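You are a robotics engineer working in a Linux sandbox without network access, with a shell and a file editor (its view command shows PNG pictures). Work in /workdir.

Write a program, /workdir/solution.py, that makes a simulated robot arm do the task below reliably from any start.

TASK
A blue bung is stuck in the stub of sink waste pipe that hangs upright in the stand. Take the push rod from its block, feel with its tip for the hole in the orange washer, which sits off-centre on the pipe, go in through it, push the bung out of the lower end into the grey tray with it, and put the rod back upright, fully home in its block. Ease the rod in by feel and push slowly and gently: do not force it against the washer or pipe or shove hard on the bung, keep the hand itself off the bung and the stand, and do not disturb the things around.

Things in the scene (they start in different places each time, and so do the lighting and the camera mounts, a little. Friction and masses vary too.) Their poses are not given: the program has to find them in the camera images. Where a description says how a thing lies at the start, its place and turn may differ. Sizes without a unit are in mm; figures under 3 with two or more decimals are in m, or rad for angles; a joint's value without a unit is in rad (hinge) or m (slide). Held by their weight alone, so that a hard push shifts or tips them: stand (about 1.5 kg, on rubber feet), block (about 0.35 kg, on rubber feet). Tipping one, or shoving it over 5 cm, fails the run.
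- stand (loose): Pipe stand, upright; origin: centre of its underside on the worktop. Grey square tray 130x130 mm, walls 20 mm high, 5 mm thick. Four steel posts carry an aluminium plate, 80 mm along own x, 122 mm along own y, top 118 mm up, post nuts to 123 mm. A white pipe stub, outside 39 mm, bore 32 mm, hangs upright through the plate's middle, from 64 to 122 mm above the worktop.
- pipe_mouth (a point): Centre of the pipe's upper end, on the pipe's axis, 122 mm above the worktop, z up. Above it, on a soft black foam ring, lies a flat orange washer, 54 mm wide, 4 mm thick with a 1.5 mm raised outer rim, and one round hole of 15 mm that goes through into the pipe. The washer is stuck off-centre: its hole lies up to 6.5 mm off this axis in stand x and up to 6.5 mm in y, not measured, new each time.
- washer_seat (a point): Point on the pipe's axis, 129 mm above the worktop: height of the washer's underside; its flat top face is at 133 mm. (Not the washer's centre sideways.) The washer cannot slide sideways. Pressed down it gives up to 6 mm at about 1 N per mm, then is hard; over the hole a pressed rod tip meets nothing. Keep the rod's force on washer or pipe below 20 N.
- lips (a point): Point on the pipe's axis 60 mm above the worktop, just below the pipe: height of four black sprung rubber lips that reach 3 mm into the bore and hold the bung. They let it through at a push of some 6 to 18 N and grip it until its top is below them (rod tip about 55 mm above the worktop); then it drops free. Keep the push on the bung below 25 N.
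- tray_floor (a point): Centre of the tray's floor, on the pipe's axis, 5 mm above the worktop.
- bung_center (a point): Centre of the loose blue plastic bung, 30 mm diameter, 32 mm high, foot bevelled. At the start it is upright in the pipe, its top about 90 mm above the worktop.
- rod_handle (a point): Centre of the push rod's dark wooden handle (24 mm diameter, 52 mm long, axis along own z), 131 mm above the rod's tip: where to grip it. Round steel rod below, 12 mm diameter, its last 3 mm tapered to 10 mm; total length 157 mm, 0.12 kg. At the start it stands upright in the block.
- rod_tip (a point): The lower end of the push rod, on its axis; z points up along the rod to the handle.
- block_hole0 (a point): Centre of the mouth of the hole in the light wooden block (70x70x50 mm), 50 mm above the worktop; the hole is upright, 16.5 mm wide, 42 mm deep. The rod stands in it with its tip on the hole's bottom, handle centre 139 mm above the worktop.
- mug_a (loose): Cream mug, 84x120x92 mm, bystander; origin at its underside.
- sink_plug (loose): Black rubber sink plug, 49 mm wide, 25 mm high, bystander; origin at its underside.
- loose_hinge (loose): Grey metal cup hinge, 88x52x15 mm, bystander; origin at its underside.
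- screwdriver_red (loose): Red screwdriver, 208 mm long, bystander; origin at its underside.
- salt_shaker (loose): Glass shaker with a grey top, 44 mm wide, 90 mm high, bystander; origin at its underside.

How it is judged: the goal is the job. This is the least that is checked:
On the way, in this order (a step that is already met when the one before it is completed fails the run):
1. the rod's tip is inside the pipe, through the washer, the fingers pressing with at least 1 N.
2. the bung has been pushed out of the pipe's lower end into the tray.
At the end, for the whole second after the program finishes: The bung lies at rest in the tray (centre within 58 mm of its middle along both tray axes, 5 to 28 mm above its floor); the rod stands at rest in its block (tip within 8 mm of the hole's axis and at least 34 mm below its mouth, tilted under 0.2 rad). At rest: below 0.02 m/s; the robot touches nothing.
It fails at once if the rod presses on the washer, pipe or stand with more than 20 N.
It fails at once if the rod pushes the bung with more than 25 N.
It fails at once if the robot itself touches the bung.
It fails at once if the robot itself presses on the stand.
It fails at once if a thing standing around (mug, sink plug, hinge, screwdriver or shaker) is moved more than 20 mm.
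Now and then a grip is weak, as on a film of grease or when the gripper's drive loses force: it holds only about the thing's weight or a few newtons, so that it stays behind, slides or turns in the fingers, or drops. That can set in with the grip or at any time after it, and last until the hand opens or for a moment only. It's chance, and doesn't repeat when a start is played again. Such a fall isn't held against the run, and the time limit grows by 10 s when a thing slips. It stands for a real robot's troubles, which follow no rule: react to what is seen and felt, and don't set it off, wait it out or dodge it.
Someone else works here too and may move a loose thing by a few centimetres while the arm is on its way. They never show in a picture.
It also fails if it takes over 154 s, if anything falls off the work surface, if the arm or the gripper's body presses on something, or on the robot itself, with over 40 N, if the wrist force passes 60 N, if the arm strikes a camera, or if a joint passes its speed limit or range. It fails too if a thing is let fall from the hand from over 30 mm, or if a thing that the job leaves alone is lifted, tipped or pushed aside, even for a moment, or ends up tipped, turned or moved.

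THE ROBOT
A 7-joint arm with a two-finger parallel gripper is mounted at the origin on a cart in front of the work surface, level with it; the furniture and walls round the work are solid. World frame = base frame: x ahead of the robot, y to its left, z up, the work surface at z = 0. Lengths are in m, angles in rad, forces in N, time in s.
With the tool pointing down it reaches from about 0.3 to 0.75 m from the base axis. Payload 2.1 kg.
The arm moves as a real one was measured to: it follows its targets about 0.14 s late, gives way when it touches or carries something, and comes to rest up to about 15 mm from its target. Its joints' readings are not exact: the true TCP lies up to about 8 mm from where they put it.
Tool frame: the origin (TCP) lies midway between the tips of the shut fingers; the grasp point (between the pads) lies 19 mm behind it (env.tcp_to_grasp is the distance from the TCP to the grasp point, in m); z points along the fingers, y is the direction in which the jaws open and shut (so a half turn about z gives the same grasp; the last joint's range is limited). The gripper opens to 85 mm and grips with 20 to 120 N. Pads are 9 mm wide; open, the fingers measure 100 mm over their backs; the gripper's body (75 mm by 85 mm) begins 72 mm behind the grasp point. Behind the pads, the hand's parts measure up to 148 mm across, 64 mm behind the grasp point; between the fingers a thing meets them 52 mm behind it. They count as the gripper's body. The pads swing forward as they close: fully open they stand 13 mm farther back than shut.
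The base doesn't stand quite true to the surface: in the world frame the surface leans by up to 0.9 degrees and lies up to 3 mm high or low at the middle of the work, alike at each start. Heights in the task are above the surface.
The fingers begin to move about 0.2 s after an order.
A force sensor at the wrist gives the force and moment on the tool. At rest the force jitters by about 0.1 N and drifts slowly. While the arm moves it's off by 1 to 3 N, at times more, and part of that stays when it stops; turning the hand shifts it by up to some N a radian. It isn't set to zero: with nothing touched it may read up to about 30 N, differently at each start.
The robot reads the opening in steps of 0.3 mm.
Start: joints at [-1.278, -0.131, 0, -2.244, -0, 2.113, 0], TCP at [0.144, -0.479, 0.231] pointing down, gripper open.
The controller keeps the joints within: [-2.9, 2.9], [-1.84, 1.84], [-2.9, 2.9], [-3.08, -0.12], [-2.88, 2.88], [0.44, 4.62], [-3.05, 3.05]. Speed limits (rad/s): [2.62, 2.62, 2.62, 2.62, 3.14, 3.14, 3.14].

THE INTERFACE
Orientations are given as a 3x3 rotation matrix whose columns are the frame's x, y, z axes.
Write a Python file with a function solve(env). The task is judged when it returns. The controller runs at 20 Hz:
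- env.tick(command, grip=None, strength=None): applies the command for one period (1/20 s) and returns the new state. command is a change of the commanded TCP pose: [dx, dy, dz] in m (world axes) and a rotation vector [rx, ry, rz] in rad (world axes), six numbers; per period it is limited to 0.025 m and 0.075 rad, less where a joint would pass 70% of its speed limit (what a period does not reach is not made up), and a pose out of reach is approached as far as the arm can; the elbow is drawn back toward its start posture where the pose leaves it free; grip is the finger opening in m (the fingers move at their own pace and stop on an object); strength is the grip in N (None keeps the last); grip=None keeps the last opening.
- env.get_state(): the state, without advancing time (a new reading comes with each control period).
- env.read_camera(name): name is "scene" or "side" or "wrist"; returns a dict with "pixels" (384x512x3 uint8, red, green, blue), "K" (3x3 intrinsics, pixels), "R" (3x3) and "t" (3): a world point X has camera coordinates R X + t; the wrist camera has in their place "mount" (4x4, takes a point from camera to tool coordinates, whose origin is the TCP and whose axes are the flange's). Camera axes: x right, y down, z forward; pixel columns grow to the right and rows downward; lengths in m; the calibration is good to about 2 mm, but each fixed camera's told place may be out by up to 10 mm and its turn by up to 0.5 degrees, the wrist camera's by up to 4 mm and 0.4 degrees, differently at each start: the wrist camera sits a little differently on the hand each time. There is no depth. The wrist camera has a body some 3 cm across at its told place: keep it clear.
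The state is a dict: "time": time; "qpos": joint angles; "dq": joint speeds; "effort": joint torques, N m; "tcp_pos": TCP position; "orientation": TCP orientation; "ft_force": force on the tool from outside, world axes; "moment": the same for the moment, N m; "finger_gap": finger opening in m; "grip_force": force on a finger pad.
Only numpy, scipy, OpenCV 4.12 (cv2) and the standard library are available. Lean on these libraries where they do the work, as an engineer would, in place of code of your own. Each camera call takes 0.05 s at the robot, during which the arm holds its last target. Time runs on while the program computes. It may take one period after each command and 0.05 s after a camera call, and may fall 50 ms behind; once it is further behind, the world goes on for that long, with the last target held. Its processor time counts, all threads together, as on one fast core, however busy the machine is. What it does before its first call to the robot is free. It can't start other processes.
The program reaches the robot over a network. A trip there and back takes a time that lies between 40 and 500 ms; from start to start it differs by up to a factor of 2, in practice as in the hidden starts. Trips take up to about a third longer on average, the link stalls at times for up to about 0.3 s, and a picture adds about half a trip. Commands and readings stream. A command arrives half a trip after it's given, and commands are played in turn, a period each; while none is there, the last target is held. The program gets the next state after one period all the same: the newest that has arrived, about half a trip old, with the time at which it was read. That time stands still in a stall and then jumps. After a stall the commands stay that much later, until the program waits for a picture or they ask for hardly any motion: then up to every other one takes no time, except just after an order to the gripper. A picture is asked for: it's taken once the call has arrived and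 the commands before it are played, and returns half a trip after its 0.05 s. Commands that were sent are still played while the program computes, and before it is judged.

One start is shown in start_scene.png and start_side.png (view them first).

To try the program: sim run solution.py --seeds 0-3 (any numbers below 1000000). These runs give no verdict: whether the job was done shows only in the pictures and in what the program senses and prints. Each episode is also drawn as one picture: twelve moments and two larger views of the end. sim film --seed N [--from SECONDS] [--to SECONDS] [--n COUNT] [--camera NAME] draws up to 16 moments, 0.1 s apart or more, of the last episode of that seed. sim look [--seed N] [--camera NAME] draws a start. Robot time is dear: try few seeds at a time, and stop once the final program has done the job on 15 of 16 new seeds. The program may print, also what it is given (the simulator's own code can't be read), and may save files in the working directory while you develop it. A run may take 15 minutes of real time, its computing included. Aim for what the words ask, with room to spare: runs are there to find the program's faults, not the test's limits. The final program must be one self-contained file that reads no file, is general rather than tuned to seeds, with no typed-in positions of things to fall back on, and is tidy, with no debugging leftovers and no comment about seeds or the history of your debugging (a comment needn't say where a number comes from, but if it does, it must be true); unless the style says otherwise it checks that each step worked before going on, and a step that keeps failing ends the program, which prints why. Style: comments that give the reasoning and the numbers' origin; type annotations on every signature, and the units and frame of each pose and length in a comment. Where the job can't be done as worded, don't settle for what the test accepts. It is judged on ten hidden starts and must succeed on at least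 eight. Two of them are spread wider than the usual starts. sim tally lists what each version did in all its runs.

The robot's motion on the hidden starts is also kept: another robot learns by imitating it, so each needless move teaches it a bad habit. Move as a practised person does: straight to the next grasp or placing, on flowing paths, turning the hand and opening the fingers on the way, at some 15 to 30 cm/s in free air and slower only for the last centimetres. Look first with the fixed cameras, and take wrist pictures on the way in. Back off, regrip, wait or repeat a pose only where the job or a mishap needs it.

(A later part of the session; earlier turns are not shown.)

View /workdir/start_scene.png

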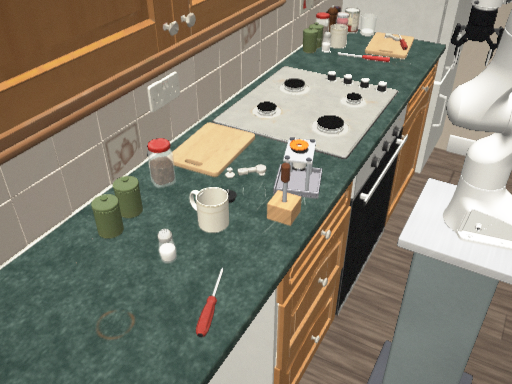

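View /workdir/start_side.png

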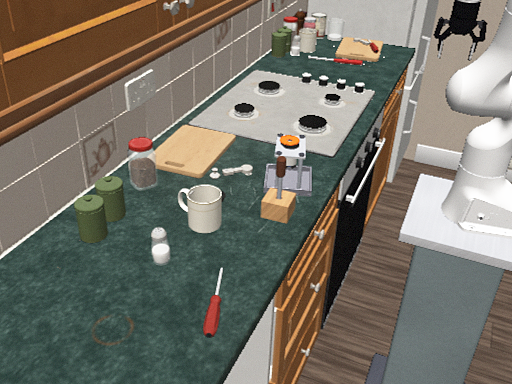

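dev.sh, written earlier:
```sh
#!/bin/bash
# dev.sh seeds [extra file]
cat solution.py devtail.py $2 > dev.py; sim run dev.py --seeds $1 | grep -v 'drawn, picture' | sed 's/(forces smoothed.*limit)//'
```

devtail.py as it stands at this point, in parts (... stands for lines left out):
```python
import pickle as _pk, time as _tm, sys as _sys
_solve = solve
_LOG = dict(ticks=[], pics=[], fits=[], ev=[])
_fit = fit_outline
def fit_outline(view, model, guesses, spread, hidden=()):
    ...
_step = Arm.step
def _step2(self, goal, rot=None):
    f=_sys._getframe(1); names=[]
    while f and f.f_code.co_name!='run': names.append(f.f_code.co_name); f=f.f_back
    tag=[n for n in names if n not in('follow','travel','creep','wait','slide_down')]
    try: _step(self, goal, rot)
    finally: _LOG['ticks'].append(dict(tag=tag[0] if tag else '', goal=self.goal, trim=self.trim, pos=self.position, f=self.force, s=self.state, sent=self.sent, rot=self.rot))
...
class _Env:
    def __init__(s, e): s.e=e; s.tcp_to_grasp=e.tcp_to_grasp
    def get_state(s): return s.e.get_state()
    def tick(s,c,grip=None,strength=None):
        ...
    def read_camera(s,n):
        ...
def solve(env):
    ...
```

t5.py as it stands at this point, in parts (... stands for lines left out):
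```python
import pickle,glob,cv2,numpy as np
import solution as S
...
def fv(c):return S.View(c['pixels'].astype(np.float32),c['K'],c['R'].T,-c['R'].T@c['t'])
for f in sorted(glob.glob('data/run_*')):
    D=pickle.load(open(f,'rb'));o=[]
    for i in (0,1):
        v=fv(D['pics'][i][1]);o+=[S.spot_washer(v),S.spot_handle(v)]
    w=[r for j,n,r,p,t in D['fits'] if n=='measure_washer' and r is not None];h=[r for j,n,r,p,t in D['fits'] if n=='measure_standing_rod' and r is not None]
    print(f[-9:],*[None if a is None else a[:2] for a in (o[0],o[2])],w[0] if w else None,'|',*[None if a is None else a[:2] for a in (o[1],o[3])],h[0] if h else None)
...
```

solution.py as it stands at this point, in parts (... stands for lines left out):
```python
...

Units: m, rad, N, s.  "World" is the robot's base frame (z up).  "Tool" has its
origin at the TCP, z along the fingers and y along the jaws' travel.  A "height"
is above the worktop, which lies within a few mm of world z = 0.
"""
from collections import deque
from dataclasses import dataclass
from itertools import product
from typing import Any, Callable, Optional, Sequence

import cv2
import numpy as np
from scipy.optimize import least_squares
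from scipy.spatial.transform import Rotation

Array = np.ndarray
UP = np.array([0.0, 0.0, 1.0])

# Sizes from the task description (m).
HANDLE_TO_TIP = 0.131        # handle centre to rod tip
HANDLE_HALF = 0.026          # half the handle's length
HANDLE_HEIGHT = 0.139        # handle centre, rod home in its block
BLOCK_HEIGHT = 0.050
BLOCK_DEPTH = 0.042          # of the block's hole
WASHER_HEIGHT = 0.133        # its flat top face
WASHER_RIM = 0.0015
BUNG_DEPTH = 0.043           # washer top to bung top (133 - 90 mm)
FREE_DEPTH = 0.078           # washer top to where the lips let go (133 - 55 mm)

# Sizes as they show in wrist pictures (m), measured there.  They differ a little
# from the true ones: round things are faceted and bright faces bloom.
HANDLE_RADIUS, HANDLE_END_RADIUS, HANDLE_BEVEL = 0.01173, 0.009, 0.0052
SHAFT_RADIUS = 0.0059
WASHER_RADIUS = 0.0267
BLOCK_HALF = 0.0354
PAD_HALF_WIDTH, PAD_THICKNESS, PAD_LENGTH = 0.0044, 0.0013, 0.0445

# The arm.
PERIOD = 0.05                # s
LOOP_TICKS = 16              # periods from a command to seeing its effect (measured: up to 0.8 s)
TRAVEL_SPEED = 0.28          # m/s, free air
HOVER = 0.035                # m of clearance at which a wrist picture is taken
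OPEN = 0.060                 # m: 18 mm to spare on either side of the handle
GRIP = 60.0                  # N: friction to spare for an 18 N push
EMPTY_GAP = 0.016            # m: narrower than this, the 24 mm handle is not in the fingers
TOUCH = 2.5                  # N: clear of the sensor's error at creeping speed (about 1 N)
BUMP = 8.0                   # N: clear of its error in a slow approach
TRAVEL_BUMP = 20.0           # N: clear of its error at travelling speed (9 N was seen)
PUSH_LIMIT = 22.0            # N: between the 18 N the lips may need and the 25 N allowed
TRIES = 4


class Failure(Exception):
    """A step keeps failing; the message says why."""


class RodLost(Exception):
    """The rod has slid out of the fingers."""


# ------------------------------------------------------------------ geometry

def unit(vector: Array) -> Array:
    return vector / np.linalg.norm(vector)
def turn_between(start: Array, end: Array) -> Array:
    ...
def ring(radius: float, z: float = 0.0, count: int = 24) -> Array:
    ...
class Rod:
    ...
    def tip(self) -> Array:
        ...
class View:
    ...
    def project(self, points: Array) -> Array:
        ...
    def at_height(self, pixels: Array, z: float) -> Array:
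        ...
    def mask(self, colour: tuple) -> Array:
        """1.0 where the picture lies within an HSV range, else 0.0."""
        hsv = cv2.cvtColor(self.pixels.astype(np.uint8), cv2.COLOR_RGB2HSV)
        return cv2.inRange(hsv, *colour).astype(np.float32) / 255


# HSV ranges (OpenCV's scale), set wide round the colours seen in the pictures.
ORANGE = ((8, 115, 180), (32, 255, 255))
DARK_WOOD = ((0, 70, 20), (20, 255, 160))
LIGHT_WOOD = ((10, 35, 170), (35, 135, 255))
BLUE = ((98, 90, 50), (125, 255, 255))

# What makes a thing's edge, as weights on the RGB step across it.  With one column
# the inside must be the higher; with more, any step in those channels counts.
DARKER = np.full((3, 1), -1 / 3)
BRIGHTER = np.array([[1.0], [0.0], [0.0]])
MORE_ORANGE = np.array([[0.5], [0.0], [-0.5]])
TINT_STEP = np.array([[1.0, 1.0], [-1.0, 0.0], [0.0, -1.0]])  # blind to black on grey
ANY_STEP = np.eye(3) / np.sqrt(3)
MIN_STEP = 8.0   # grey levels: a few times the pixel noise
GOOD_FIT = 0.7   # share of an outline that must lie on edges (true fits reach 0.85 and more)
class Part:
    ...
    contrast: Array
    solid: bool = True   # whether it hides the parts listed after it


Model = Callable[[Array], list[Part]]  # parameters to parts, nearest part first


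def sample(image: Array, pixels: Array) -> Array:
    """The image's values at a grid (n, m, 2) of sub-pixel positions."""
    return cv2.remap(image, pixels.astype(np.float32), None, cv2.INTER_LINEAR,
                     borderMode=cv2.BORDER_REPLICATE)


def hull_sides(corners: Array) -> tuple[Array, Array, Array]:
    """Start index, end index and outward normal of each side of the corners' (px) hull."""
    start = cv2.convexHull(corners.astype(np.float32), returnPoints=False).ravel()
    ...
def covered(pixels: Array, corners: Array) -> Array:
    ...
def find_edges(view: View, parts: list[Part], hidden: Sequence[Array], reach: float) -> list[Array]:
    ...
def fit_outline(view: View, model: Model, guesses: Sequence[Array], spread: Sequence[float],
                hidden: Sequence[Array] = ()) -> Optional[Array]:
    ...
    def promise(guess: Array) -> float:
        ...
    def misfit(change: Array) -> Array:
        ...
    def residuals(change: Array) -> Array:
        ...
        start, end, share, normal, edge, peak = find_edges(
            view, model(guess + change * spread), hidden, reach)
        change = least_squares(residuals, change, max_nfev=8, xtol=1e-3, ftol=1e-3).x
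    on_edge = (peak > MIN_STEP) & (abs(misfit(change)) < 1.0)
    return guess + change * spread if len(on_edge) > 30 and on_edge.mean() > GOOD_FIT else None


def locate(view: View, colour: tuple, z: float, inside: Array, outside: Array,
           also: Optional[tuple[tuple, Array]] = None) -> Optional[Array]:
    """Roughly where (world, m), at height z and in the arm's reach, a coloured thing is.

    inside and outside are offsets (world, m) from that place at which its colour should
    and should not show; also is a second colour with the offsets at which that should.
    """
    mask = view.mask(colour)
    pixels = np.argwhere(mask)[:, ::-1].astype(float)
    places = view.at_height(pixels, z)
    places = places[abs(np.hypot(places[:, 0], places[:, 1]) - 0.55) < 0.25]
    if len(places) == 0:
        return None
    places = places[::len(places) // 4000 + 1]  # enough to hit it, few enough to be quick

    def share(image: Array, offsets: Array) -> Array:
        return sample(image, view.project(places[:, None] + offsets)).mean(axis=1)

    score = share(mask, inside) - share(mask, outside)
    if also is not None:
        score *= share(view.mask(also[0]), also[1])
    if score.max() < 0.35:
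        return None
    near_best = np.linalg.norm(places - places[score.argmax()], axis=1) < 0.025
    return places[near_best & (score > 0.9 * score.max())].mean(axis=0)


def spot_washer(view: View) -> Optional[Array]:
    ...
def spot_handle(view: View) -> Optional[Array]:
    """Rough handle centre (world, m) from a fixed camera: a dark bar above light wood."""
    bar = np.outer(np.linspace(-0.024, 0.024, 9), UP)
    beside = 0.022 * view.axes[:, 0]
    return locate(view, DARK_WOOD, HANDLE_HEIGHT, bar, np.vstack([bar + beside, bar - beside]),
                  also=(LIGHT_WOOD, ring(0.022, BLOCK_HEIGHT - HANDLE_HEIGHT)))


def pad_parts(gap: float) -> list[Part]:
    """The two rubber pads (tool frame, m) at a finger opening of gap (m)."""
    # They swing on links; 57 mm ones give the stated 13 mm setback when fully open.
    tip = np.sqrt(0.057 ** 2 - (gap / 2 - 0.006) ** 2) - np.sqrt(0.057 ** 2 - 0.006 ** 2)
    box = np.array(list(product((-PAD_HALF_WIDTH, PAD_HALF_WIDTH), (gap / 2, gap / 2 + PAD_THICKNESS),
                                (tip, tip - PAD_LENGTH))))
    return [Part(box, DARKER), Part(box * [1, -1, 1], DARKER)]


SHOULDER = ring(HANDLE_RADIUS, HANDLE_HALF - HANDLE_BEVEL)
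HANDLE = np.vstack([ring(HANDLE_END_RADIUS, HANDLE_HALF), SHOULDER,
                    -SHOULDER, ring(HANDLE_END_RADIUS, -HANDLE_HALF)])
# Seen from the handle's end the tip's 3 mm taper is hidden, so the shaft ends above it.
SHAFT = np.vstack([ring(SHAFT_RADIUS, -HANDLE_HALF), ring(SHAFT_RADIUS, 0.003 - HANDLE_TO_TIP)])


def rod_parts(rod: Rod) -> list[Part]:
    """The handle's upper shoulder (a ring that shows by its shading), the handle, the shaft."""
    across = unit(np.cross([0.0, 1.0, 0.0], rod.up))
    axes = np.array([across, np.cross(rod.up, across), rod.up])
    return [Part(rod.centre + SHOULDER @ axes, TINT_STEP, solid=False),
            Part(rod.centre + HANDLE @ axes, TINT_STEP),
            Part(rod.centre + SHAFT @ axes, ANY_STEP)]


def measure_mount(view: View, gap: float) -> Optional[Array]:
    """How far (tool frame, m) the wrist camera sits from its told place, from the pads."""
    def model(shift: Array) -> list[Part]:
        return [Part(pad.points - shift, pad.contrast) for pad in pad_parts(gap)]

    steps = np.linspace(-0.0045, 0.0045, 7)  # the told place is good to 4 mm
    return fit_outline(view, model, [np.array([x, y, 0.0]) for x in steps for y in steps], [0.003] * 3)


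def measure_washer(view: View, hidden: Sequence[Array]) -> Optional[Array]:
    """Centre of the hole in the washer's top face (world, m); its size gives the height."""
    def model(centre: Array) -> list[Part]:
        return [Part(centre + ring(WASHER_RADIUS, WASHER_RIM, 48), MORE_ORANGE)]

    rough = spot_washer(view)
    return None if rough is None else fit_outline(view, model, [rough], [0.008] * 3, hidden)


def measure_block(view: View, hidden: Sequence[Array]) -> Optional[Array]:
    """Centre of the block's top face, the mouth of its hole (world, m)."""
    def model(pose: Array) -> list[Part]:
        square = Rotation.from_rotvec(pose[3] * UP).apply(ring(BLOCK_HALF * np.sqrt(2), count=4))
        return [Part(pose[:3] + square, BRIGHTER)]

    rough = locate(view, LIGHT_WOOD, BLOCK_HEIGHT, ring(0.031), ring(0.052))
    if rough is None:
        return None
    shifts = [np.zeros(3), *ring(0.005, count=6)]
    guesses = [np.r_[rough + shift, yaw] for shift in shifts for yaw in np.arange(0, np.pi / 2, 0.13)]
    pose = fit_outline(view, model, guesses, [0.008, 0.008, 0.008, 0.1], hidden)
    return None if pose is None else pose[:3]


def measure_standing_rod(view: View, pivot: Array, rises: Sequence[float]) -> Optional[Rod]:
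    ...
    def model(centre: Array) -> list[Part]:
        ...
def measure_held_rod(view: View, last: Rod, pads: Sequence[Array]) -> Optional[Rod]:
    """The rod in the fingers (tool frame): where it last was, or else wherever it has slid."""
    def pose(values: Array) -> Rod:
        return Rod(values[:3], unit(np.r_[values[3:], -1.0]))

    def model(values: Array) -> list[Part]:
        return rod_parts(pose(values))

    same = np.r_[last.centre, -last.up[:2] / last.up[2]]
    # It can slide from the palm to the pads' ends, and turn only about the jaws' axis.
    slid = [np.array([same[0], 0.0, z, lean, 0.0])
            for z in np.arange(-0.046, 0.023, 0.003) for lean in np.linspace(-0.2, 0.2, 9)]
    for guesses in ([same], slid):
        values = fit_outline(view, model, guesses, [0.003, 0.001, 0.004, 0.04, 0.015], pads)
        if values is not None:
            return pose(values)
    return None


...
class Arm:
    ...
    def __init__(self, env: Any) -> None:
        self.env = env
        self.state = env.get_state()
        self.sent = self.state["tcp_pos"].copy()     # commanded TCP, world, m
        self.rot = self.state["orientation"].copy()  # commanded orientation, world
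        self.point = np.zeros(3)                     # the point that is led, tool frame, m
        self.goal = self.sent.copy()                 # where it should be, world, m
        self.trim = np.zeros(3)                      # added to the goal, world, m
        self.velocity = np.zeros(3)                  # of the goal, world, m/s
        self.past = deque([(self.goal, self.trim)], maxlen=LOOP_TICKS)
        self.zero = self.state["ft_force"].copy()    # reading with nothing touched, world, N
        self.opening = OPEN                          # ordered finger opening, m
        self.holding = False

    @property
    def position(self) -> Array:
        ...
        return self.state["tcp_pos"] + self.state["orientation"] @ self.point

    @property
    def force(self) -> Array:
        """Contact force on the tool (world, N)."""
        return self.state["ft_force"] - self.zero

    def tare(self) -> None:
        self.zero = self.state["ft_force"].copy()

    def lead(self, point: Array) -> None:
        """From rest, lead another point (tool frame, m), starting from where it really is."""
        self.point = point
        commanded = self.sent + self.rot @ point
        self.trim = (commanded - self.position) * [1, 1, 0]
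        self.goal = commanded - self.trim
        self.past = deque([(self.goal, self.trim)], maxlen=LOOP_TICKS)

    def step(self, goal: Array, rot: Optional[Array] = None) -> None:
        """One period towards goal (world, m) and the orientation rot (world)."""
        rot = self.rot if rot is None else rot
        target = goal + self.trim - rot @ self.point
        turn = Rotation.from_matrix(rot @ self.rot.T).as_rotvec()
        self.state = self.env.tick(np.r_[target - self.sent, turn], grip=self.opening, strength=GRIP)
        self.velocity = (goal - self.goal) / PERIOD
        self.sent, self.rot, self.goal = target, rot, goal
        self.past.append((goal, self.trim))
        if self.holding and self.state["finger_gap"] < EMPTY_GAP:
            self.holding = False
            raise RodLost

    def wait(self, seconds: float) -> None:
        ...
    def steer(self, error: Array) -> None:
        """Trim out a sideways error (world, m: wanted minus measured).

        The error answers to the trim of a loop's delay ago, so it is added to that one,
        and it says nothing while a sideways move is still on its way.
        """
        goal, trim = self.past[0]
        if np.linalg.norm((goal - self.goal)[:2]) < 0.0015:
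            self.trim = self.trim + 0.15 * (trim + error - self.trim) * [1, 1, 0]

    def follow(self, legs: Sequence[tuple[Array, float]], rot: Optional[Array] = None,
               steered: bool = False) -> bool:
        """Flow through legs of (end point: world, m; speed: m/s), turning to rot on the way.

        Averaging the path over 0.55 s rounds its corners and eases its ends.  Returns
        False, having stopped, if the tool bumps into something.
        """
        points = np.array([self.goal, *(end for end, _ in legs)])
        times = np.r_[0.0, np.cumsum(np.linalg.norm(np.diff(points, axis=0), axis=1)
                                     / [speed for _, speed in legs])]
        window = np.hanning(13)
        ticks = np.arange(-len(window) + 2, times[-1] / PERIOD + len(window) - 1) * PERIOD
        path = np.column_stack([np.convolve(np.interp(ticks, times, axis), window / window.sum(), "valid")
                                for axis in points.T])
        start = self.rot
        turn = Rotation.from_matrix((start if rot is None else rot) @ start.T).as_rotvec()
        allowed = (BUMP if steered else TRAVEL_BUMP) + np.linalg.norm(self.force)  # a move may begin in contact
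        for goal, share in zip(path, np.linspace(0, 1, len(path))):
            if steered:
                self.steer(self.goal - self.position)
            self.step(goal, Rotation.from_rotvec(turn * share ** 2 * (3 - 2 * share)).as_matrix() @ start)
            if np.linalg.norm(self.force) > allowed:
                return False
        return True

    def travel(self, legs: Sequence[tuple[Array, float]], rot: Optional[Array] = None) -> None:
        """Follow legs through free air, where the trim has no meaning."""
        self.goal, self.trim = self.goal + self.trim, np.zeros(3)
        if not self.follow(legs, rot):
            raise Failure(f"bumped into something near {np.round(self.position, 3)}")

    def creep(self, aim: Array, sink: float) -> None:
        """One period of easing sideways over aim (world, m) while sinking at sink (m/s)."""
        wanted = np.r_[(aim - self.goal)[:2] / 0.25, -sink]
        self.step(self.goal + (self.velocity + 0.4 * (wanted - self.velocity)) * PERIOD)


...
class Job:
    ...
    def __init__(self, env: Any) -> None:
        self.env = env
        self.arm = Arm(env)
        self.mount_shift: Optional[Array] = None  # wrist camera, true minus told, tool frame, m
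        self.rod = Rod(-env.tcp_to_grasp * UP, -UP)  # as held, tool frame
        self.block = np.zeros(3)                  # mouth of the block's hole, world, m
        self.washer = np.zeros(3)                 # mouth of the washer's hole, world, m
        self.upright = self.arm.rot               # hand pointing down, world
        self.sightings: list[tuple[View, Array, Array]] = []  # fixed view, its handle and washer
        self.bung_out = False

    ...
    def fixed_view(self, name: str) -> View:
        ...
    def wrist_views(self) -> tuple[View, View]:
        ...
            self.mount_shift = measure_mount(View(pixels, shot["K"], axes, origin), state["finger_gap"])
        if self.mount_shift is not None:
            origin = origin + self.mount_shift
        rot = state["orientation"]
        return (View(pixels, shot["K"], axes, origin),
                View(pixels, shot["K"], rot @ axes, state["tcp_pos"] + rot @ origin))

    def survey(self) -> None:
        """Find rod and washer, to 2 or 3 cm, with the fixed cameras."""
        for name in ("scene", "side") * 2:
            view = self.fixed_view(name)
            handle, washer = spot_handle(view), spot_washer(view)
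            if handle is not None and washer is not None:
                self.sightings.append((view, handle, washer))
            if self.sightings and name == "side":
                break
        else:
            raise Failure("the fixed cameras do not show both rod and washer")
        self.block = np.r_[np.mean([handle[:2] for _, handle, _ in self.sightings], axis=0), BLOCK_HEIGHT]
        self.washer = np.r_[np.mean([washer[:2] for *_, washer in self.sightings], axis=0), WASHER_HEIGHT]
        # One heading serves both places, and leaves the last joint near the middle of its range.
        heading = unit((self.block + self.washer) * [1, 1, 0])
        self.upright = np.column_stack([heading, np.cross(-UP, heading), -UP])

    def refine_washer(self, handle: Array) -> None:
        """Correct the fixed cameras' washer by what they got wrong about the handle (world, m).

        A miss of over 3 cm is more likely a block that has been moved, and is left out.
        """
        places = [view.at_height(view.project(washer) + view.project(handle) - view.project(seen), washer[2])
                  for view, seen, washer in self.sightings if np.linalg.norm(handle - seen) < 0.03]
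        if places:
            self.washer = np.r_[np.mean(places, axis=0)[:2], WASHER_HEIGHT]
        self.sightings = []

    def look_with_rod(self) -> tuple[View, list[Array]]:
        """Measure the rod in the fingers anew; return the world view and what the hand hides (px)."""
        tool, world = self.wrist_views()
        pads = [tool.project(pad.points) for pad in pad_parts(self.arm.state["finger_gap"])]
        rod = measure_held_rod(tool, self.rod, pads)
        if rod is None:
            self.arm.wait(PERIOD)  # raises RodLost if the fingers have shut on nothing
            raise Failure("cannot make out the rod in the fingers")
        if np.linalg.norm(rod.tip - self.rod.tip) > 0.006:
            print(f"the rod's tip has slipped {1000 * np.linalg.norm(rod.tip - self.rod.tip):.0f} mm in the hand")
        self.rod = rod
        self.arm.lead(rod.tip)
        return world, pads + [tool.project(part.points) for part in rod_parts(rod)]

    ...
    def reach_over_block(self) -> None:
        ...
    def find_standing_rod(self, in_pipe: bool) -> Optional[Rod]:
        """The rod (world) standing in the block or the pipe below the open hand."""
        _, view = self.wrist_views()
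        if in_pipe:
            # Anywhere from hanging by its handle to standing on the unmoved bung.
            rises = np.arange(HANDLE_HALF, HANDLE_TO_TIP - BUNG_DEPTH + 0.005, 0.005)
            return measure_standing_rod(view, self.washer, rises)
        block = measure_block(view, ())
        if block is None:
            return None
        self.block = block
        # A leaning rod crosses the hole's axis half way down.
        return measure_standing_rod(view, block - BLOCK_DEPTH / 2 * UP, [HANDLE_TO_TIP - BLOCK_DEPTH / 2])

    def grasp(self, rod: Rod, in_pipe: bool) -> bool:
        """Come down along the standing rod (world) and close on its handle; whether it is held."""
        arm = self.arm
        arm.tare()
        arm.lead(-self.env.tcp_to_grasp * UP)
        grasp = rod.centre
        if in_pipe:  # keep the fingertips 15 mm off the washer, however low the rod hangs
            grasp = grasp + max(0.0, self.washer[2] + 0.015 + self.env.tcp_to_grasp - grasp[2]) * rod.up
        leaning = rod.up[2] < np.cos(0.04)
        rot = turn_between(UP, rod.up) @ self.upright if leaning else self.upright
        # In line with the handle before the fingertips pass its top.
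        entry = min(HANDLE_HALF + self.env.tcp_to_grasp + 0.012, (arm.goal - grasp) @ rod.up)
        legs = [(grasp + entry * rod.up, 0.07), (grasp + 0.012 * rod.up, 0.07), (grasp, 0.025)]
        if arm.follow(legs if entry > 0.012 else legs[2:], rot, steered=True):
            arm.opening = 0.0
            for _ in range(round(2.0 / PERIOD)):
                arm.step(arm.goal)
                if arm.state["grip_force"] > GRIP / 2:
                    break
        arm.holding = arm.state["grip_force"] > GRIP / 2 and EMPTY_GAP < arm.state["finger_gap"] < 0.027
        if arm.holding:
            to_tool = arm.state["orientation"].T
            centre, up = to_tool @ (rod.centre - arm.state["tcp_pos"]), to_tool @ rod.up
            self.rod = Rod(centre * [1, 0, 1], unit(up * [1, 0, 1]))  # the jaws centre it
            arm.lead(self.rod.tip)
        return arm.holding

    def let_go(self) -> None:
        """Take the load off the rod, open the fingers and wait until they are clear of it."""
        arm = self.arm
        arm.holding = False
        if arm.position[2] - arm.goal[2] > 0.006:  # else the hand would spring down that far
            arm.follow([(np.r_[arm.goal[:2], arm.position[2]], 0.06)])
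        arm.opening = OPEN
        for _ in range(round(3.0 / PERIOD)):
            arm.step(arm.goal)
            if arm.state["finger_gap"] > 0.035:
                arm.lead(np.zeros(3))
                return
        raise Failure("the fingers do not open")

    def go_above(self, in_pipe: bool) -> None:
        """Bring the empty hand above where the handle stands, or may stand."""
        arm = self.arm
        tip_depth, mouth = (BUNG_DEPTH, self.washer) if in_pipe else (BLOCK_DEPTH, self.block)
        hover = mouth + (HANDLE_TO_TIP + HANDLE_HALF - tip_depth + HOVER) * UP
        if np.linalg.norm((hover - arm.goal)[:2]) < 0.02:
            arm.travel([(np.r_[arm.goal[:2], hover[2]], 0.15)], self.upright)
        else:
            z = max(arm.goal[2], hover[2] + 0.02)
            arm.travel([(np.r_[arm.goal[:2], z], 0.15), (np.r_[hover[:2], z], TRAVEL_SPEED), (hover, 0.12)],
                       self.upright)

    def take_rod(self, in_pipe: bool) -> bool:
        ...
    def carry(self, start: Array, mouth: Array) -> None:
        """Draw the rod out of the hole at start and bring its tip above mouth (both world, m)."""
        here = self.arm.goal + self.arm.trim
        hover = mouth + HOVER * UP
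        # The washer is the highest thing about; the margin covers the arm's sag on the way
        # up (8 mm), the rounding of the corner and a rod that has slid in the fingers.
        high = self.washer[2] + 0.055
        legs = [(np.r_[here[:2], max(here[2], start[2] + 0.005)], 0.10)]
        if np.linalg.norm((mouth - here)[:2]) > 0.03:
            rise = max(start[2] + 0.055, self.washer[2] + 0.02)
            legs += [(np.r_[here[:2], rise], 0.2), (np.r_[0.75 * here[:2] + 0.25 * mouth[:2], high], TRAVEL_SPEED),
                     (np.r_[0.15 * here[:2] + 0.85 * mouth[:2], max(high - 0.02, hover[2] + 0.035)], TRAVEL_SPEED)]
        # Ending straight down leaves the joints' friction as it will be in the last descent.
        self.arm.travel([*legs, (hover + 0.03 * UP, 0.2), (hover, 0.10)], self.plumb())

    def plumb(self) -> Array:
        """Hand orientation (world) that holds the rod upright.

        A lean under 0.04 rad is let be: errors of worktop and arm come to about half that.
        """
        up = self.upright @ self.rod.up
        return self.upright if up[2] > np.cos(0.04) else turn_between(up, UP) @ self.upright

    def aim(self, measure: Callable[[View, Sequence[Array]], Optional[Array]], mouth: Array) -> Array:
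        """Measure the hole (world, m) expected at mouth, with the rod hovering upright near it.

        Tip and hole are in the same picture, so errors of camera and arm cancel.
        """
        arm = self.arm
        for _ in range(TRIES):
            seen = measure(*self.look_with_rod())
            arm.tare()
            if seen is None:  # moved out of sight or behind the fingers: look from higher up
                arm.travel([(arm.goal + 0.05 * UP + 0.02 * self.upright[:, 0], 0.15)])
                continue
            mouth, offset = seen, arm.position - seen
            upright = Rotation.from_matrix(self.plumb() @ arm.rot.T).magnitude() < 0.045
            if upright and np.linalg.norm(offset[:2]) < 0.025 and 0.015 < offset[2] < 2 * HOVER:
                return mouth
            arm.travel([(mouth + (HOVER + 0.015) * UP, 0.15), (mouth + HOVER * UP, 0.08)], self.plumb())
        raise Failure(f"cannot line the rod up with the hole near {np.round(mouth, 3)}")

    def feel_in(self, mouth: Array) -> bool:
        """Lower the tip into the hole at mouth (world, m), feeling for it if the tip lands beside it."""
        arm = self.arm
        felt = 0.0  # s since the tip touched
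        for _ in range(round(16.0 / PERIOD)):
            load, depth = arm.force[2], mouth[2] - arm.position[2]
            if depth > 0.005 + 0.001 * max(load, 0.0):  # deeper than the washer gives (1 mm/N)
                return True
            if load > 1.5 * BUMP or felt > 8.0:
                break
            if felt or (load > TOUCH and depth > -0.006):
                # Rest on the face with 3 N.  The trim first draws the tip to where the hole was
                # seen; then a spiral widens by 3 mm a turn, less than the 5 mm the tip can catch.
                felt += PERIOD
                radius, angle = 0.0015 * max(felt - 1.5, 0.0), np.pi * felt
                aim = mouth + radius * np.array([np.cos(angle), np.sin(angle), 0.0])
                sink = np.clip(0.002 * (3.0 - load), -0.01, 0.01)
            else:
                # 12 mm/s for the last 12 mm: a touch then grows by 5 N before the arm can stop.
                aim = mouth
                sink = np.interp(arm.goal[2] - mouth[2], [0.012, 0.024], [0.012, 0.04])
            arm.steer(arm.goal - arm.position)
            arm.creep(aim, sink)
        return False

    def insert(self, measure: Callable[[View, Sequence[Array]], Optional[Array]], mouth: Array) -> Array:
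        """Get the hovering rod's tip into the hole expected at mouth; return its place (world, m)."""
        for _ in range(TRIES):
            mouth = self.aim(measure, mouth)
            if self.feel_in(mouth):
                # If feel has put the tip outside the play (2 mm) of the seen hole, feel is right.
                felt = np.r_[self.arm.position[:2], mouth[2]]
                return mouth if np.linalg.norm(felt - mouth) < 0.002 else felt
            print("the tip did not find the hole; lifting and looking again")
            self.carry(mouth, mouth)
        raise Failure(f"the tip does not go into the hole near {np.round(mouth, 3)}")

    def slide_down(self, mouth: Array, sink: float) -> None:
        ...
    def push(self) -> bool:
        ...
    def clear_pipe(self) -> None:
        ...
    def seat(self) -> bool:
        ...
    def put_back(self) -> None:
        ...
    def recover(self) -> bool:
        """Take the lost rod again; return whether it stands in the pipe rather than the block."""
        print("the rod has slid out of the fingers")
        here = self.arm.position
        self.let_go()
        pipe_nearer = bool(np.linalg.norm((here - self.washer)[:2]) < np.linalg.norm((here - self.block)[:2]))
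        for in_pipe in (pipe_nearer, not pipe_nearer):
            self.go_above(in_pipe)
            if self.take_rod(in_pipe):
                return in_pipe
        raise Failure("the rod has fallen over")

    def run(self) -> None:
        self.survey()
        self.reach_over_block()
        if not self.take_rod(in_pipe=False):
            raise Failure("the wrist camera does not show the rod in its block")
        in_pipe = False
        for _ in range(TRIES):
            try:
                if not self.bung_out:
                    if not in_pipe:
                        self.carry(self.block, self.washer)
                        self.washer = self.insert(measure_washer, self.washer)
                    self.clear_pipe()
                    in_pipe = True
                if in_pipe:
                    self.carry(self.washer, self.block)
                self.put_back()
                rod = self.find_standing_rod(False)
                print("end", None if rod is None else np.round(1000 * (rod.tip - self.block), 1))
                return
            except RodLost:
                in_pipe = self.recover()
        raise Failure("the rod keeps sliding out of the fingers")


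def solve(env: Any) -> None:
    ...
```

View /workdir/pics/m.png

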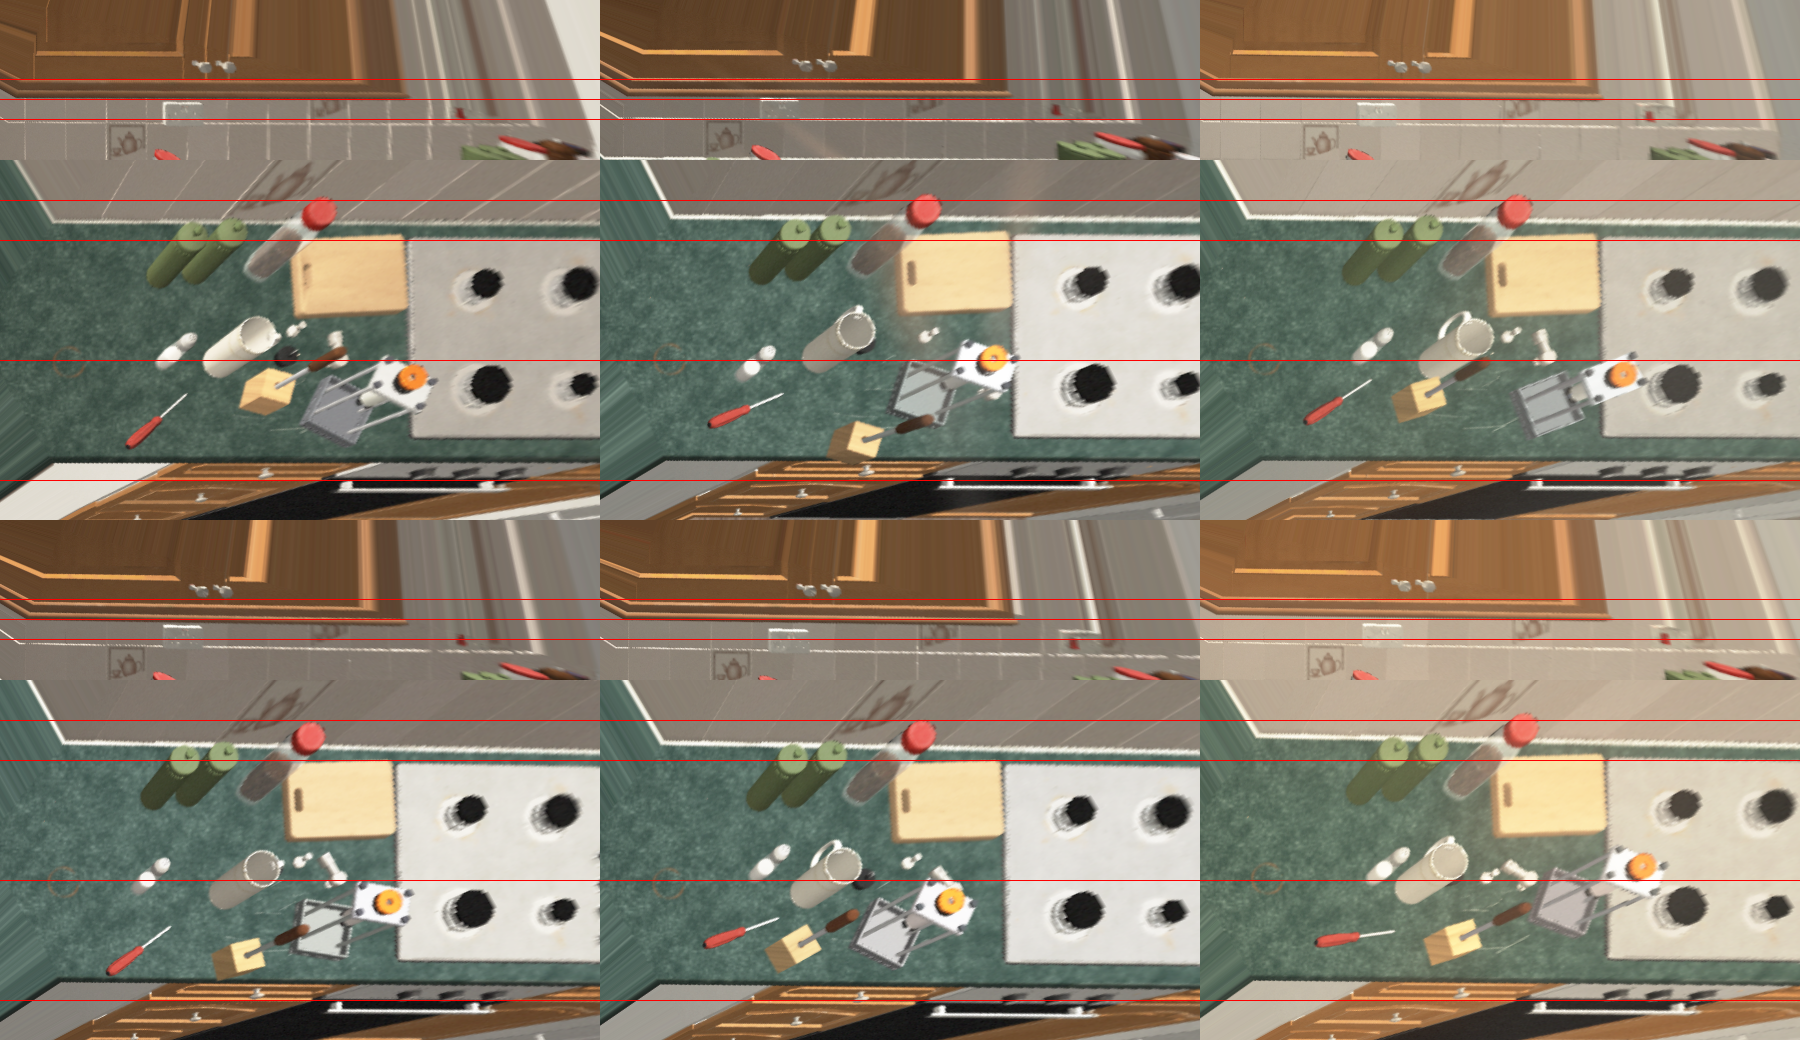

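```bash
cd /workdir; cat > ed1.py <<'E'
s=open('solution.py').read()
def rep(a,b,n=1):
    global s
    assert s.count(a)>=1,a
    assert n==0 or s.count(a)==n,(a,s.count(a))
    s=s.replace(a,b)
def between(a,b,new):
    global s
    i=s.index(a);j=s.index(b,i);s=s[:i]+new+s[j:]
rep("TRIES = 4\n","""TRIES = 4

# The wall cupboard hangs over the back of the worktop, level with the wrist.  Its front
# was measured by touch and in the fixed cameras' pictures.
CUPBOARD_X = 0.63            # world, m
HEADING = -0.52              # rad from world x to tool x: turns the wrist's lug away from it
WRIST_RADIUS = 0.05          # m, at that heading
WRIST_LEVER = 0.14           # m from the grasp up to the cupboard's underside, rod above the washer
MAX_LEAN = 0.35              # rad: the narrow pads then still cross 26 mm of the handle
""")
rep("GRIP = 60.0                  # N: friction to spare for an 18 N push\n","GRIP = 60.0                  # N: friction to spare for an 18 N push\nHARD_GRIP = 120.0            # N: the most there is, ordered when the grip fades\n")
rep("WASHER_RIM = 0.0015\n","WASHER_RIM = 0.0015\nPLATE_HEIGHT = 0.118\n")
rep("ORANGE = ((8, 115, 180), (32, 255, 255))\nDARK_WOOD = ((0, 70, 20), (20, 255, 160))\nLIGHT_WOOD = ((10, 35, 170), (35, 135, 255))",
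    "ORANGE = ((6, 80, 160), (32, 255, 255))\nPALE = ((0, 0, 130), (180, 50, 255))\nDARK_WOOD = ((0, 55, 20), (20, 255, 165))\nLIGHT_WOOD = ((10, 30, 160), (35, 150, 255))")
between("def locate(","def pad_parts",'''def locate(view: View, z: float, clues: Sequence[tuple[tuple, Array, Optional[Array]]],
           near: Array, within: float) -> Optional[tuple[Array, float]]:
    """Roughly where a thing at height z (m) is (world, m), and a score from 0 to 1.

    Each clue is a colour, with the offsets (world, m) from the thing at which it should
    show and, if any, those at which it should not.  The first is the thing's own colour.
    Only places within (m, sideways) of near (world, m) are tried.
    """
    def share(mask: Array, offsets: Optional[Array]) -> Array:
        if offsets is None:
            return np.zeros(len(places))
        return sample(mask, view.project(places[:, None] + offsets)).mean(axis=1)

    masks = [view.mask(colour) for colour, _, _ in clues]
    places = view.at_height(np.argwhere(masks[0])[:, ::-1].astype(float), z)
    places = places[np.linalg.norm((places - near)[:, :2], axis=1) < within]
    if len(places) == 0:
        return None
    places = places[::len(places) // 5000 + 1]  # enough to hit it, few enough to be quick
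    score = np.prod([np.maximum(share(mask, inside) - share(mask, outside), 0.0)
                     for mask, (_, inside, outside) in zip(masks, clues)], axis=0)
    if score.max() < 0.2:
        return None
    near_best = np.linalg.norm(places - places[score.argmax()], axis=1) < 0.025
    return places[near_best & (score > 0.85 * score.max())].mean(axis=0), float(score.max())


def spot_washer(view: View, near: Array, within: float) -> Optional[tuple[Array, float]]:
    """Rough middle (world, m) of the washer's 4 mm thick disc: orange on the pale plate."""
    z = WASHER_HEIGHT - 0.002
    return locate(view, z, [(ORANGE, ring(0.020), ring(0.036)), (PALE, ring(0.037, PLATE_HEIGHT - z), None)],
                  near, within)


def spot_handle(view: View) -> Optional[tuple[Array, float]]:
    """Rough handle centre (world, m) from a fixed camera: a dark bar above light wood."""
    bar = np.outer(np.linspace(-0.024, 0.024, 9), UP)
    beside = 0.022 * view.axes[:, 0]
    return locate(view, HANDLE_HEIGHT, [(DARK_WOOD, bar, np.vstack([bar + beside, bar - beside])),
                                        (LIGHT_WOOD, ring(0.022, BLOCK_HEIGHT - HANDLE_HEIGHT), None)],
                  np.zeros(3), REACH)


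def agreed(spots: Sequence[Optional[tuple[Array, float]]]) -> list[Optional[Array]]:
    """The cameras' places (world, m) for one thing; None for any that is 8 cm off the surest."""
    surest = max((spot for spot in spots if spot), key=itemgetter(1), default=None)
    return [spot[0] if spot and np.linalg.norm(spot[0] - surest[0]) < 0.08 else None for spot in spots]


''')
rep("from itertools import product\n","from itertools import product\nfrom operator import itemgetter\n")
rep("PERIOD = 0.05                # s\n","PERIOD = 0.05                # s\nREACH = 0.78                 # m from the base axis: the stated 0.75 plus the fixed cameras' error\nNEARBY = 0.12                # m: how far from its expected place the wrist camera seeks a thing\n")
rep("""# Seen from the handle's end the tip's 3 mm taper is hidden, so the shaft ends above it.
SHAFT = np.vstack([ring(SHAFT_RADIUS, -HANDLE_HALF), ring(SHAFT_RADIUS, 0.003 - HANDLE_TO_TIP)])""",
"""SHAFT = np.vstack([ring(SHAFT_RADIUS, -HANDLE_HALF), ring(SHAFT_RADIUS, 0.003 - HANDLE_TO_TIP),
                   ring(SHAFT_RADIUS - 0.001, -HANDLE_TO_TIP)])  # the last 3 mm taper by 1 mm""")
rep("def measure_washer(view: View, hidden","def measure_washer(view: View, near: Array, hidden")
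rep("def measure_block(view: View, hidden","def measure_block(view: View, near: Array, hidden")
rep("""    rough = spot_washer(view)
    return None if rough is None else fit_outline(view, model, [rough], [0.008] * 3, hidden)""",
"""    rough = spot_washer(view, near, NEARBY)
    if rough is None:
        return None
    return fit_outline(view, model, [rough[0] + shift for shift in SHIFTS], [0.008] * 3, hidden)""")
rep("def measure_mount(","SHIFTS = np.vstack([np.zeros(3), ring(0.003, count=6), ring(0.007, count=6)])  # round a rough place, m\n\n\ndef measure_mount(")
rep("rough = locate(view, LIGHT_WOOD, BLOCK_HEIGHT, ring(0.031), ring(0.052))","rough = locate(view, BLOCK_HEIGHT, [(LIGHT_WOOD, ring(0.031), ring(0.052))], near, NEARBY)")
rep("""    shifts = [np.zeros(3), *ring(0.005, count=6)]
    guesses = [np.r_[rough + shift, yaw] for shift in shifts for yaw in np.arange(0, np.pi / 2, 0.13)]""",
"""    guesses = [np.r_[rough[0] + shift, yaw] for shift in SHIFTS for yaw in np.arange(0, np.pi / 2, 0.13)]""")
rep("""    slid = [np.array([same[0], 0.0, z, lean, 0.0])
            for z in np.arange(-0.046, 0.023, 0.003) for lean in np.linspace(-0.2, 0.2, 9)]""",
"""    slid = [np.r_[last.centre + last.up * (z - last.centre[2]) / last.up[2], same[3] + turn, 0.0]
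            for z in np.arange(-0.046, 0.023, 0.003) for turn in np.linspace(-0.2, 0.2, 9)]""")
rep("Callable[[View, Sequence[Array]], Optional[Array]]","Measure",2)
rep("\n\n\ndef sample(","\nMeasure = Callable[[View, Array, Sequence[Array]], Optional[Array]]  # view, near, hidden to a hole\n\n\ndef sample(")
# arm
rep("        self.holding = False\n\n    @property\n    def position","        self.strength = GRIP                         # ordered grip, N\n        self.holding = False\n        self.ticks = 0                               # since the led point was chosen\n\n    @property\n    def position")
rep("    def tare(self)",'''    @property
    def grip_faded(self) -> bool:
        return self.holding and self.state["grip_force"] < 0.75 * GRIP

    def tare(self)''')
between("    def lead(","    def step(",'''    def lead(self, point: Array) -> None:
        """From now on lead another point (tool frame, m); the arm does not move for it.

        The trim starts at what a steady descent was measured to need: friction holds the
        arm 0.8 mm short of its reach and swings the hand 0.016 rad towards the base.
        """
        self.point = point
        outward = unit(self.sent * [1, 1, 0])
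        self.trim = outward * (0.0008 - 0.016 * (self.rot @ point)[2])
        self.goal = self.sent + self.rot @ point - self.trim
        self.past = deque([(self.goal, self.trim)], maxlen=LOOP_TICKS)
        self.ticks = 0

''')
rep("strength=GRIP)","strength=self.strength)")
rep("        self.past.append((goal, self.trim))\n","        self.past.append((goal, self.trim))\n        self.ticks += 1\n        if self.grip_faded:\n            self.strength = HARD_GRIP\n")
rep("""        and it says nothing while a sideways move is still on its way.
        \"\"\"
        goal, trim = self.past[0]
        if np.linalg.norm((goal - self.goal)[:2]) < 0.0015:""","""        and it says nothing while a sideways move is on its way or still settling.
        \"\"\"
        goal, trim = self.past[0]
        if self.ticks > 1.5 * LOOP_TICKS and np.linalg.norm((goal - self.goal)[:2]) < 0.0015:""")
between("    def follow(","    def creep(",'''    def flow(self, legs: Sequence[Leg], rot: Optional[Array], bump: float) -> Iterator[None]:
        """Flow through legs, turning to rot (world) on the way; yields after each period.

        Averaging the path over 0.55 s rounds its corners and eases its ends.  Stops and
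        raises Bumped if the force on the tool grows by bump (N).
        """
        points = np.array([self.goal, *(end for end, _ in legs)])
        times = np.r_[0.0, np.cumsum(np.linalg.norm(np.diff(points, axis=0), axis=1)
                                     / [speed for _, speed in legs])]
        window = np.hanning(13)
        ticks = np.arange(-len(window) + 2, times[-1] / PERIOD + len(window) - 1) * PERIOD
        path = np.column_stack([np.convolve(np.interp(ticks, times, axis), window / window.sum(), "valid")
                                for axis in points.T])
        start = self.rot
        turn = Rotation.from_matrix((start if rot is None else rot) @ start.T).as_rotvec()
        allowed = bump + np.linalg.norm(self.force)  # a move may begin in contact
        for goal, share in zip(path, np.linspace(0, 1, len(path))):
            self.step(goal, Rotation.from_rotvec(turn * share ** 2 * (3 - 2 * share)).as_matrix() @ start)
            if np.linalg.norm(self.force) > allowed:
                raise Bumped(f"bumped into something near {np.round(self.position, 3)}")
            yield

    def drop_trim(self) -> None:
        """Count the trim as part of the goal, before a move in free air."""
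        self.goal, self.trim = self.goal + self.trim, np.zeros(3)

    def travel(self, legs: Sequence[Leg], rot: Optional[Array] = None) -> None:
        """Flow through legs in free air."""
        self.drop_trim()
        for _ in self.flow(legs, rot, TRAVEL_BUMP):
            pass

    def approach(self, legs: Sequence[Leg], rot: Array) -> None:
        """Flow through slow legs, trimming the sideways error on the way."""
        for _ in self.flow(legs, rot, BUMP):
            self.steer(self.goal - self.position)

''')
rep("Callable, Optional","Callable, Iterator, Optional")
rep("UP = np.array","Leg = tuple[Array, float]  # a straight stretch: its end (world, m) and its speed (m/s)\nUP = np.array")
rep('class RodLost(Exception):','''class Bumped(Failure):
    """The tool met something where the way should have been free."""


class RodLost(Exception):''')
rep('''    """The rod has slid out of the fingers."""''','''    """The rod is no longer held, or held too weakly to go on."""''')
# job
rep("self.upright = self.arm.rot               # hand pointing down, world","self.upright = self.arm.rot               # of the hand round an upright rod, world")
between("    def survey(","    def look_with_rod(",'''    def survey(self) -> None:
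        """Find rod and washer, to 2 or 3 cm, with the fixed cameras."""
        for _ in range(TRIES):
            views = [self.fixed_view(name) for name in ("scene", "side")]
            handles = agreed([spot_handle(view) for view in views])
            washers = agreed([spot_washer(view, np.zeros(3), REACH) for view in views])
            seen = [[place[:2] for place in places if place is not None] for places in (handles, washers)]
            if all(seen):
                self.block = np.r_[np.mean(seen[0], axis=0), BLOCK_HEIGHT]
                self.washer = np.r_[np.mean(seen[1], axis=0), WASHER_HEIGHT]
                self.sightings = [(view, handle, washer) for view, handle, washer in zip(views, handles, washers)
                                  if handle is not None and washer is not None]
                return
        raise Failure("the fixed cameras do not show both rod and washer")

    def refine_washer(self, handle: Array) -> None:
        """Correct the fixed cameras' washer by what they got wrong about the handle (world, m).

        A miss of over 3 cm is more likely a block that has been moved, and is left out.
        """
        places = [view.at_height(view.project(washer) + view.project(handle) - view.project(seen), washer[2])
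                  for view, seen, washer in self.sightings if np.linalg.norm(handle - seen) < 0.03]
        if places:
            self.washer = np.r_[np.mean(places, axis=0)[:2], WASHER_HEIGHT]
        self.sightings = []

    def choose_hand(self) -> None:
        """Point the hand straight down, or lean it back as far as clearing the cupboard takes.

        35 mm are kept spare for the cameras' error and for things being moved.
        """
        excess = max(self.block[0], self.washer[0]) + WRIST_RADIUS + 0.035 - CUPBOARD_X
        lean = np.clip(excess / (WRIST_LEVER * np.cos(HEADING)), 0.0, MAX_LEAN)
        self.upright = Rotation.from_euler("ZYX", [HEADING, -lean, np.pi]).as_matrix()

''')
rep("measure_block(view, ())","measure_block(view, self.block, ())")
rep("""        if arm.follow(legs if entry > 0.012 else legs[2:], rot, steered=True):
            arm.opening = 0.0
            for _ in range(round(2.0 / PERIOD)):
                arm.step(arm.goal)
                if arm.state["grip_force"] > GRIP / 2:
                    break
        arm.holding = arm.state["grip_force"] > GRIP / 2 and""","""        try:
            arm.approach(legs if entry > 0.012 else legs[2:], rot)
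        except Bumped:
            return False
        arm.opening, arm.strength = 0.0, GRIP
        for _ in range(round(2.0 / PERIOD)):
            arm.step(arm.goal)
            if arm.state["grip_force"] > 0.8 * GRIP:
                break
        arm.holding = arm.state["grip_force"] > 0.8 * GRIP and""")
between("    def let_go(","    def go_above(",'''    def let_go(self) -> None:
        """Take any heavy load off the rod and open the fingers."""
        arm = self.arm
        arm.holding = False
        if arm.force[2] > BUMP:  # else the hand would spring down when it opens
            arm.travel([(np.r_[arm.goal[:2] + arm.trim[:2], arm.position[2]], 0.06)])
        arm.opening = OPEN
        arm.wait(0.3)  # they start 0.2 s after the order
        arm.lead(np.zeros(3))

''')
rep("""        self.arm.travel([*legs, (hover + 0.03 * UP, 0.2), (hover, 0.10)], self.plumb())
""","""        for _ in arm.flow([*legs, (hover + 0.03 * UP, 0.2), (hover, 0.10)], self.plumb(), TRAVEL_BUMP):
            if arm.grip_faded and here[2] < start[2] and arm.goal[2] < start[2] and not self.bung_out:
                print("the grip has faded with the tip still in the hole; standing the rod down")
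                arm.travel([(here, 0.08)])
                raise RodLost
""")
rep("""        here = self.arm.goal + self.arm.trim
        hover = mouth""","""        arm = self.arm
        arm.drop_trim()
        here = arm.goal
        hover = mouth""")
rep("""            seen = measure(*self.look_with_rod())
""","""            view, hidden = self.look_with_rod()
            seen = measure(view, mouth, hidden)
""")
rep("arm.goal + 0.05 * UP + 0.02 * self.upright[:, 0]","arm.goal + 0.05 * UP")
between("    def feel_in(","    def insert(",'''    def feel_in(self, mouth: Array) -> bool:
        """Lower the tip into the hole at mouth (world, m), feeling for it if the tip lands beside it."""
        arm = self.arm
        aim = mouth
        resting_z: Optional[float] = None  # goal height (m) while the tip rests on the face
        felt = 0.0                         # s spent feeling about
        while felt < 8.0 and arm.force[2] < 1.5 * BUMP and mouth[2] - arm.goal[2] < 0.035:
            load, depth = arm.force[2], mouth[2] - arm.position[2]
            if depth > 0.005 + 0.001 * max(load, 0.0):  # deeper than the washer gives (1 mm/N)
                return True
            if resting_z is None and load > TOUCH and depth > -0.008:
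                resting_z = arm.position[2] - 0.008  # leaves about 4 N on the tip
            elif resting_z is not None and load < TOUCH / 2:
                resting_z, aim = None, arm.position  # the face has gone from under it
            if resting_z is None:
                # 12 mm/s near the face: a touch then grows to some 6 N before the arm can stop.
                # Slower still while the trim has the tip over 1.5 mm off (the play in the washer).
                slow = np.interp(np.linalg.norm((arm.position - aim)[:2]), [0.0012, 0.002], [0.012, 0.006])
                sink = np.interp(arm.goal[2] - mouth[2], [0.005, 0.014, 0.026], [slow, 0.012, 0.045])
            else:
                # The spiral widens by 3 mm a turn, less than the 5 mm in which the taper catches.
                felt += PERIOD
                aim = mouth + 0.0015 * felt * np.array([np.cos(np.pi * felt), np.sin(np.pi * felt), 0.0])
                sink = (arm.goal[2] - resting_z) / 0.3
            arm.steer(arm.goal - arm.position)
            arm.creep(aim, sink)
        return False

''')
rep("""        print("the rod has slid out of the fingers")
        here""","""        print("the hold on the rod is lost")
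        here""")
rep("        self.survey()\n","        self.survey()\n        self.choose_hand()\n")
open('solution.py','w').write(s)
E
python3 ed1.py; sed -i "s/not in('follow',/not in('flow','approach',/" devtail.py
sed -i 's/o+=\[S.spot_washer(v),S.spot_handle(v)\]/o+=[np.r_[a[0][:2],a[1]] if a else None for a in (S.spot_washer(v,np.zeros(3),.78),S.spot_handle(v))]/; s/a\[:2\] for a in (o/a for a in (o/g' t5.py; python3 t5.py; ./dev.sh 10,13,20,15
```

```text
59842.pkl [0.457 0.074 0.728] [0.459 0.097 0.683] None | [0.408 0.336 0.936] [0.411 0.356 0.917] None
75763.pkl [0.509 0.167 0.749] [0.503 0.149 0.718] None | [ 0.178 -0.345  1.   ] [0.439 0.355 0.942] None
09000.pkl [0.47  0.031 0.727] [0.49  0.03  0.708] [ 0.488 -0.004  0.131] | [0.404 0.375 0.938] [0.422 0.371 0.94 ] [0.42  0.351 0.139]
09711.pkl [0.479 0.078 0.707] [0.482 0.063 0.681] [0.482 0.075 0.133] | [0.431 0.243 0.917] [0.431 0.228 0.945] [0.432 0.238 0.14 ]
11954.pkl [0.472 0.064 0.686] [0.495 0.062 0.71 ] [0.482 0.064 0.132] | [0.504 0.261 0.917] [0.527 0.258 0.949] [0.515 0.258 0.138]
89844.pkl [0.515 0.106 0.71 ] [0.522 0.107 0.648] [0.524 0.116 0.133] | [0.373 0.289 0.934] [0.379 0.296 0.927] [0.377 0.29  0.14 ]
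26890.pkl [0.483 0.049 0.719] [0.492 0.03  0.696] [0.486 0.02  0.132] | [0.482 0.38  0.954] [0.493 0.37  0.949] [0.491 0.364 0.139]
59504.pkl [0.466 0.113 0.725] [0.488 0.071 0.708] [0.48  0.079 0.133] | [0.389 0.333 0.926] [0.406 0.301 0.939] [0.4  0.31 0.14]
45311.pkl [0.462 0.198 0.767] [0.473 0.202 0.721] [0.487 0.2   0.136] | [0.411 0.444 0.948] [0.421 0.451 0.924] [0.43  0.439 0.141]
95365.pkl [0.534 0.005 0.714] [0.539 0.026 0.71 ] [ 0.55  -0.008  0.127] | [0.427 0.299 0.958] [0.43  0.314 0.941] [0.437 0.291 0.139]
75914.pkl [0.552 0.027 0.663] [0.565 0.036 0.736] None | [0.545 0.203 0.917] [0.558 0.215 0.941] [0.553 0.215 0.138]
82014.pkl [0.517 0.03  0.68 ] [0.506 0.009 0.71 ] [0.508 0.005 0.133] | [0.409 0.307 0.958] [0.4   0.292 0.917] [0.406 0.3   0.14 ]
00655.pkl [0.5   0.109 0.738] [0.505 0.116 0.734] [0.51  0.078 0.132] | [0.4   0.323 0.938] [0.404 0.33  0.917] [0.41  0.314 0.14 ]
47802.pkl [0.464 0.015 0.733] [0.48  0.016 0.7  ] [0.477 0.013 0.131] | [0.502 0.28  0.93 ] [0.516 0.279 0.929] [0.513 0.268 0.139]
18123.pkl [0.513 0.009 0.754] [0.499 0.038 0.716] [0.518 0.014 0.133] | [0.396 0.302 0.917] [0.386 0.319 0.934] [0.401 0.307 0.14 ]
seed 10: ran (34.48 s, 0.57 s of it while the program computed)
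  peaks : {'wrist_N': 6.16, 'joint_speed': 0.23}
  printed:
    the bung gave way at 6.0 N
    end [ -0.3   0.2 -42.1]
    data/run_24376361559.pkl t=32.4 reach_over_block@1.0(2,4) grasp@6.1(3,2) carry@9.1(6,3) feel_in@13.0(1,1) push@15.7(6,2) carry@20.7(2,2) feel_in@25.1(1,1) seat@28.3(5,2) let_go@29.9(6,2) go_above@30.2(6,2)
    lowest tip 44
seed 13: ran (39.43 s, 0.52 s of it while the program computed)
  peaks : {'wrist_N': 13.17, 'joint_speed': 0.27}
  printed:
    the bung gave way at 13.3 N
    end [ -0.4   0.  -41.6]
    data/run_24381641037.pkl t=37.2 reach_over_block@1.4(2,4) grasp@6.5(2,2) carry@9.6(5,3) feel_in@13.4(7,2) push@20.0(14,2) carry@25.4(1,3) feel_in@29.6(1,1) seat@32.4(8,1) let_go@34.1(6,2) go_above@35.0(6,2)
    lowest tip 42
seed 20: ran (36.1 s, 0.38 s of it while the program computed)
  peaks : {'wrist_N': 8.69, 'joint_speed': 0.28}
  printed:
    the bung gave way at 9.1 N
    end [ -0.2   0.3 -41.2]
    data/run_24370179301.pkl t=33.7 reach_over_block@1.4(2,4) grasp@6.4(1,1) carry@9.5(5,3) feel_in@13.2(0,1) push@16.5(9,2) carry@21.8(2,3) feel_in@26.0(1,1) seat@29.3(6,1) let_go@31.1(5,2) go_above@31.4(5,2)
    lowest tip 44
seed 15: ran (36.98 s, 0.52 s of it while the program computed)
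  peaks : {'wrist_N': 5.68, 'joint_speed': 0.29}
  printed:
    the bung gave way at 7.0 N
    end None
    data/run_24377107215.pkl t=34.6 reach_over_block@1.4(2,4) grasp@6.9(2,1) carry@9.9(5,3) feel_in@14.0(7,1) push@18.1(7,2) carry@23.3(3,2) feel_in@27.6(1,1) seat@30.5(5,2) let_go@32.2(6,2) go_above@32.5(6,1)
    lowest tip 48
4 run
```

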